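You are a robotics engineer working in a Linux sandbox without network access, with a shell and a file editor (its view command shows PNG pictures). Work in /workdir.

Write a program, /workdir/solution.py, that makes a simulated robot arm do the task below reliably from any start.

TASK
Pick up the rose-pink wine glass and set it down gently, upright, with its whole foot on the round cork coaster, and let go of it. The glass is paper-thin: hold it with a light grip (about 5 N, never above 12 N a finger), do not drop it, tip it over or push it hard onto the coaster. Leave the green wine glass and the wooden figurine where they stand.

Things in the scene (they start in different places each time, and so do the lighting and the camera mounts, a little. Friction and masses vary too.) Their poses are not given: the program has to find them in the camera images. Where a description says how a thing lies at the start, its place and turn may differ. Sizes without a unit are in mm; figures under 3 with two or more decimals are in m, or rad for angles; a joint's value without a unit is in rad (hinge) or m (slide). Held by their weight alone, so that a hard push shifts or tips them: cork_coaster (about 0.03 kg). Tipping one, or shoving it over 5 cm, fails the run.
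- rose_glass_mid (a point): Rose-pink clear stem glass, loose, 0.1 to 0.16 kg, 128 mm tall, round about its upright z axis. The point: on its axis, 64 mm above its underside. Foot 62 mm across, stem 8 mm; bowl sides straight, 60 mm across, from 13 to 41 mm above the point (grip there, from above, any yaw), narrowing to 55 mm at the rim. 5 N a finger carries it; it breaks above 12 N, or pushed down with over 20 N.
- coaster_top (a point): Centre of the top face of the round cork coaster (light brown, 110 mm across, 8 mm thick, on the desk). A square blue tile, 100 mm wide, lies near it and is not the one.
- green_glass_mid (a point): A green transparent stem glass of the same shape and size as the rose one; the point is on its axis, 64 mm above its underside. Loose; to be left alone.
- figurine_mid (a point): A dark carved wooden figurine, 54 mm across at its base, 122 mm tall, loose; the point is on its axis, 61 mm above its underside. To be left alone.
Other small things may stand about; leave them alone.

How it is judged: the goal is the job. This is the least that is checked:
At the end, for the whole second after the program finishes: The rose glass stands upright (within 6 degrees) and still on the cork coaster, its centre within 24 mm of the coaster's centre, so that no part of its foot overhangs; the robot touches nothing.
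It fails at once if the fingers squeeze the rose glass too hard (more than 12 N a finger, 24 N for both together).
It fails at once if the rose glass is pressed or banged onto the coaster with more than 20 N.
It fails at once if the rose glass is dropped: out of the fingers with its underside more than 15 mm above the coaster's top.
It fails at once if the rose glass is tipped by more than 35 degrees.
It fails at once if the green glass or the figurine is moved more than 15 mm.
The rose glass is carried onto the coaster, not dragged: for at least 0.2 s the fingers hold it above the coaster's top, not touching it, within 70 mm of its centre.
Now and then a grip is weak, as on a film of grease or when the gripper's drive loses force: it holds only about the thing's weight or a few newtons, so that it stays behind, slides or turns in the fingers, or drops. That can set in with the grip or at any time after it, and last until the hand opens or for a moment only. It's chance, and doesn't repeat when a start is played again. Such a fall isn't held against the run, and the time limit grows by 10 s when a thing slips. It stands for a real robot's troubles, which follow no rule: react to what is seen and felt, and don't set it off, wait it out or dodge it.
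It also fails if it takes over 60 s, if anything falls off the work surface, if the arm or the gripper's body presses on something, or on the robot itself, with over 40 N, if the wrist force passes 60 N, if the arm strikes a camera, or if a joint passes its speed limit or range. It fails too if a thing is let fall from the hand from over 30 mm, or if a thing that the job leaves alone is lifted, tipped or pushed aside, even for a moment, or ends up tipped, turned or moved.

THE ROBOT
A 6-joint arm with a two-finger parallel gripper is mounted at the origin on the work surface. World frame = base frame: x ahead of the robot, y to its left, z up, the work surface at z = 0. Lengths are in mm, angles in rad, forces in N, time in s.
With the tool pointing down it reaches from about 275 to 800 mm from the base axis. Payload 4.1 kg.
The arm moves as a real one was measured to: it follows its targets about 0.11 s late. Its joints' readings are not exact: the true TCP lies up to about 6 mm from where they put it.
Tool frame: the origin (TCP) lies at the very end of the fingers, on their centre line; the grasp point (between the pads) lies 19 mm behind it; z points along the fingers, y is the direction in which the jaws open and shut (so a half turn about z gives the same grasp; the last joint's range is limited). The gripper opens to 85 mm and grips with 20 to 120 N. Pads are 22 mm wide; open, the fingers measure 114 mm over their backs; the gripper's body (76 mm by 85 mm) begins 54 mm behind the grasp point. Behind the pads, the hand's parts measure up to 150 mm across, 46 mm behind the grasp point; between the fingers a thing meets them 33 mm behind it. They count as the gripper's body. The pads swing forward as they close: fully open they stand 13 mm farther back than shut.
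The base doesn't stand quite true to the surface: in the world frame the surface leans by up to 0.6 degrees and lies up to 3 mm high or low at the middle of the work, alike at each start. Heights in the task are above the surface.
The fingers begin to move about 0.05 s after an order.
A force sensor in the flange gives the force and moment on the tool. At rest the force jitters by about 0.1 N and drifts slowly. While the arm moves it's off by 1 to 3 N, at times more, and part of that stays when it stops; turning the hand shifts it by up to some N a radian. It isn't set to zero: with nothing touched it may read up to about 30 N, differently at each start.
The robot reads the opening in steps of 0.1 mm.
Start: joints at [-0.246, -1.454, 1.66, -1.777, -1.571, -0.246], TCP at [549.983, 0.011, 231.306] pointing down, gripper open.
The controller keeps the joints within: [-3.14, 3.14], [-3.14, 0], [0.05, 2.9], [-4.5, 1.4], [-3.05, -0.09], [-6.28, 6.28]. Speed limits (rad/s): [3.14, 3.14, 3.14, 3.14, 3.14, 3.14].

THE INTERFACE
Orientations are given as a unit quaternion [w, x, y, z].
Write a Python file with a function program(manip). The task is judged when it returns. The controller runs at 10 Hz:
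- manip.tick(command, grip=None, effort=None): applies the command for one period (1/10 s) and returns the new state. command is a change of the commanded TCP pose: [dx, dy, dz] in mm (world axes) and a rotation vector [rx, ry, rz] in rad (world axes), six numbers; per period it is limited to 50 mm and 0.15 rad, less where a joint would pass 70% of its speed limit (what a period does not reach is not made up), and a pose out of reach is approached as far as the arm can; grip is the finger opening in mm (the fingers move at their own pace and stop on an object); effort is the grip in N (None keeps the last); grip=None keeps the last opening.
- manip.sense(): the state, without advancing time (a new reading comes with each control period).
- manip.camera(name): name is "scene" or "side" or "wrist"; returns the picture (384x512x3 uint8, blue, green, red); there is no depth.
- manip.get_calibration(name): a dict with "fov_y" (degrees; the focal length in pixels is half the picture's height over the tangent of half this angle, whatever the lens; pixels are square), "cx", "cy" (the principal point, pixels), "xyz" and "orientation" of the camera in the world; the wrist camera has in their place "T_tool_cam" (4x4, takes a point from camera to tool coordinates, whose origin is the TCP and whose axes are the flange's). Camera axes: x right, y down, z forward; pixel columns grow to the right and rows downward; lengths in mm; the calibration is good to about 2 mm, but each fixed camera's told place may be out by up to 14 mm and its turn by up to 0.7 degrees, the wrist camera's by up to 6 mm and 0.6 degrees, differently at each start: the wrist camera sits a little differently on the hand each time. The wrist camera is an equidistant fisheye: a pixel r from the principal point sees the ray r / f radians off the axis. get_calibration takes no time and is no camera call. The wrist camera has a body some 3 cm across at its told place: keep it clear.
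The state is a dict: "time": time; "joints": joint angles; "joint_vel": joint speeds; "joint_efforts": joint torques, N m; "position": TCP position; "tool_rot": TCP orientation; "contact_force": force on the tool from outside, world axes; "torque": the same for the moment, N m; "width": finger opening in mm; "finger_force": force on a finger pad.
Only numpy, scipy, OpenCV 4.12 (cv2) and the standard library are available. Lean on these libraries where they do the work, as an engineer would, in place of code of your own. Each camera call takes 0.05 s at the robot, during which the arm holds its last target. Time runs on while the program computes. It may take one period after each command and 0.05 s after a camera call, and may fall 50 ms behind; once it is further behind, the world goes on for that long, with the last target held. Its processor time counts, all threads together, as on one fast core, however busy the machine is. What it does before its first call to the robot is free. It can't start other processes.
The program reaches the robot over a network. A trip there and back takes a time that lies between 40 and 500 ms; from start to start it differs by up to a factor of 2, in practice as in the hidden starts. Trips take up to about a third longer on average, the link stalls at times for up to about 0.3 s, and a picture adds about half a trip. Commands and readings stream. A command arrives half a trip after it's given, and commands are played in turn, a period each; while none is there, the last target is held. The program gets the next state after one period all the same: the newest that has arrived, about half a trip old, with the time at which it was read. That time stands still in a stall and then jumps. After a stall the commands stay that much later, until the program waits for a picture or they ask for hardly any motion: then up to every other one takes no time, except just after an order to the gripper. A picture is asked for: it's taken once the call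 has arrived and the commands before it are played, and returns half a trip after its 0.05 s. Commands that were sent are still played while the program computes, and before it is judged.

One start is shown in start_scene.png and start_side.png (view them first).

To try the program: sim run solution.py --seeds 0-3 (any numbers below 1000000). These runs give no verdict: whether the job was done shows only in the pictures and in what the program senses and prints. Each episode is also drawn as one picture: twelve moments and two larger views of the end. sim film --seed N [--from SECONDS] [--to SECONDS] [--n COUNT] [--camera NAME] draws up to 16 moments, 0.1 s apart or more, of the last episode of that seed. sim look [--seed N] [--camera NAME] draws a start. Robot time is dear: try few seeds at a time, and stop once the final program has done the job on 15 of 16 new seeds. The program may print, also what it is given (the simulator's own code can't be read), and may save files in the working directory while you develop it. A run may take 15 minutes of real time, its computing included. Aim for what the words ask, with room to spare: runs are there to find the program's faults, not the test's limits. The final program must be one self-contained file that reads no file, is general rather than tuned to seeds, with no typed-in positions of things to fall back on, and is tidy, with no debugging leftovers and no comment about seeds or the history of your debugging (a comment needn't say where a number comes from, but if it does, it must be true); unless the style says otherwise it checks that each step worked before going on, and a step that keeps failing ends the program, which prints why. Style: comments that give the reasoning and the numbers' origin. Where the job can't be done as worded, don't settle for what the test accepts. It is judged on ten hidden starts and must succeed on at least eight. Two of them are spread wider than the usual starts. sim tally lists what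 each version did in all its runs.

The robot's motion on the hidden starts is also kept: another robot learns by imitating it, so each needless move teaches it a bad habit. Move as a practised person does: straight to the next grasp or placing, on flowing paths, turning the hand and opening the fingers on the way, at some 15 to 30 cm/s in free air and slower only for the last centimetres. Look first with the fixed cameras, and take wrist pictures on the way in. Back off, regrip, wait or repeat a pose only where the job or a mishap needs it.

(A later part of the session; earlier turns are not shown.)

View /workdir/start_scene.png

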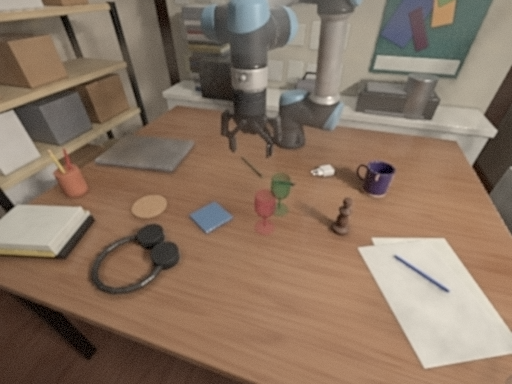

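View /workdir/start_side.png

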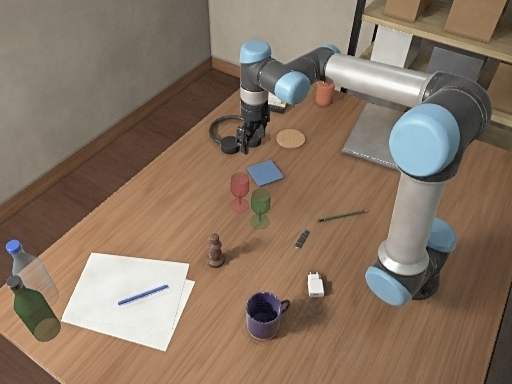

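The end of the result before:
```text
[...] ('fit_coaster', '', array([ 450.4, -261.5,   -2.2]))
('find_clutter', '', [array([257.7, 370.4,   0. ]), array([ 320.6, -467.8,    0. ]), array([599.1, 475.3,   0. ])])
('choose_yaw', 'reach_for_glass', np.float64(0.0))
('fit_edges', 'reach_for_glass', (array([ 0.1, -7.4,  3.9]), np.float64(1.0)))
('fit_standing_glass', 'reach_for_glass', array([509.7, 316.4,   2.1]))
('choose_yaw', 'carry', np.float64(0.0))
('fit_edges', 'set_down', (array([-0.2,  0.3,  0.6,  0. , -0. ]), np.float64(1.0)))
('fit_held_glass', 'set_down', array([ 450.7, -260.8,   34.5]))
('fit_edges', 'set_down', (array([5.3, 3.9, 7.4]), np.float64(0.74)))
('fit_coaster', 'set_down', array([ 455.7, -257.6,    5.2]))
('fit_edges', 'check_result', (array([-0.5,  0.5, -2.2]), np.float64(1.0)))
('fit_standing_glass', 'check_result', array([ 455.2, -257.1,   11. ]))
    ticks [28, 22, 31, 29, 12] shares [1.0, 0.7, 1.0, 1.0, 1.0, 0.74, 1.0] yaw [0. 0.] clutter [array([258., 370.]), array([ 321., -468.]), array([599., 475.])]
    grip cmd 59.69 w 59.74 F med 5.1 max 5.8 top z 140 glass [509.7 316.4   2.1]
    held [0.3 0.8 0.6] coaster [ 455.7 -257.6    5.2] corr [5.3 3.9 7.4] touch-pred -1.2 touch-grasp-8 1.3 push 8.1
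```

View /workdir/pics/film_32_4.png

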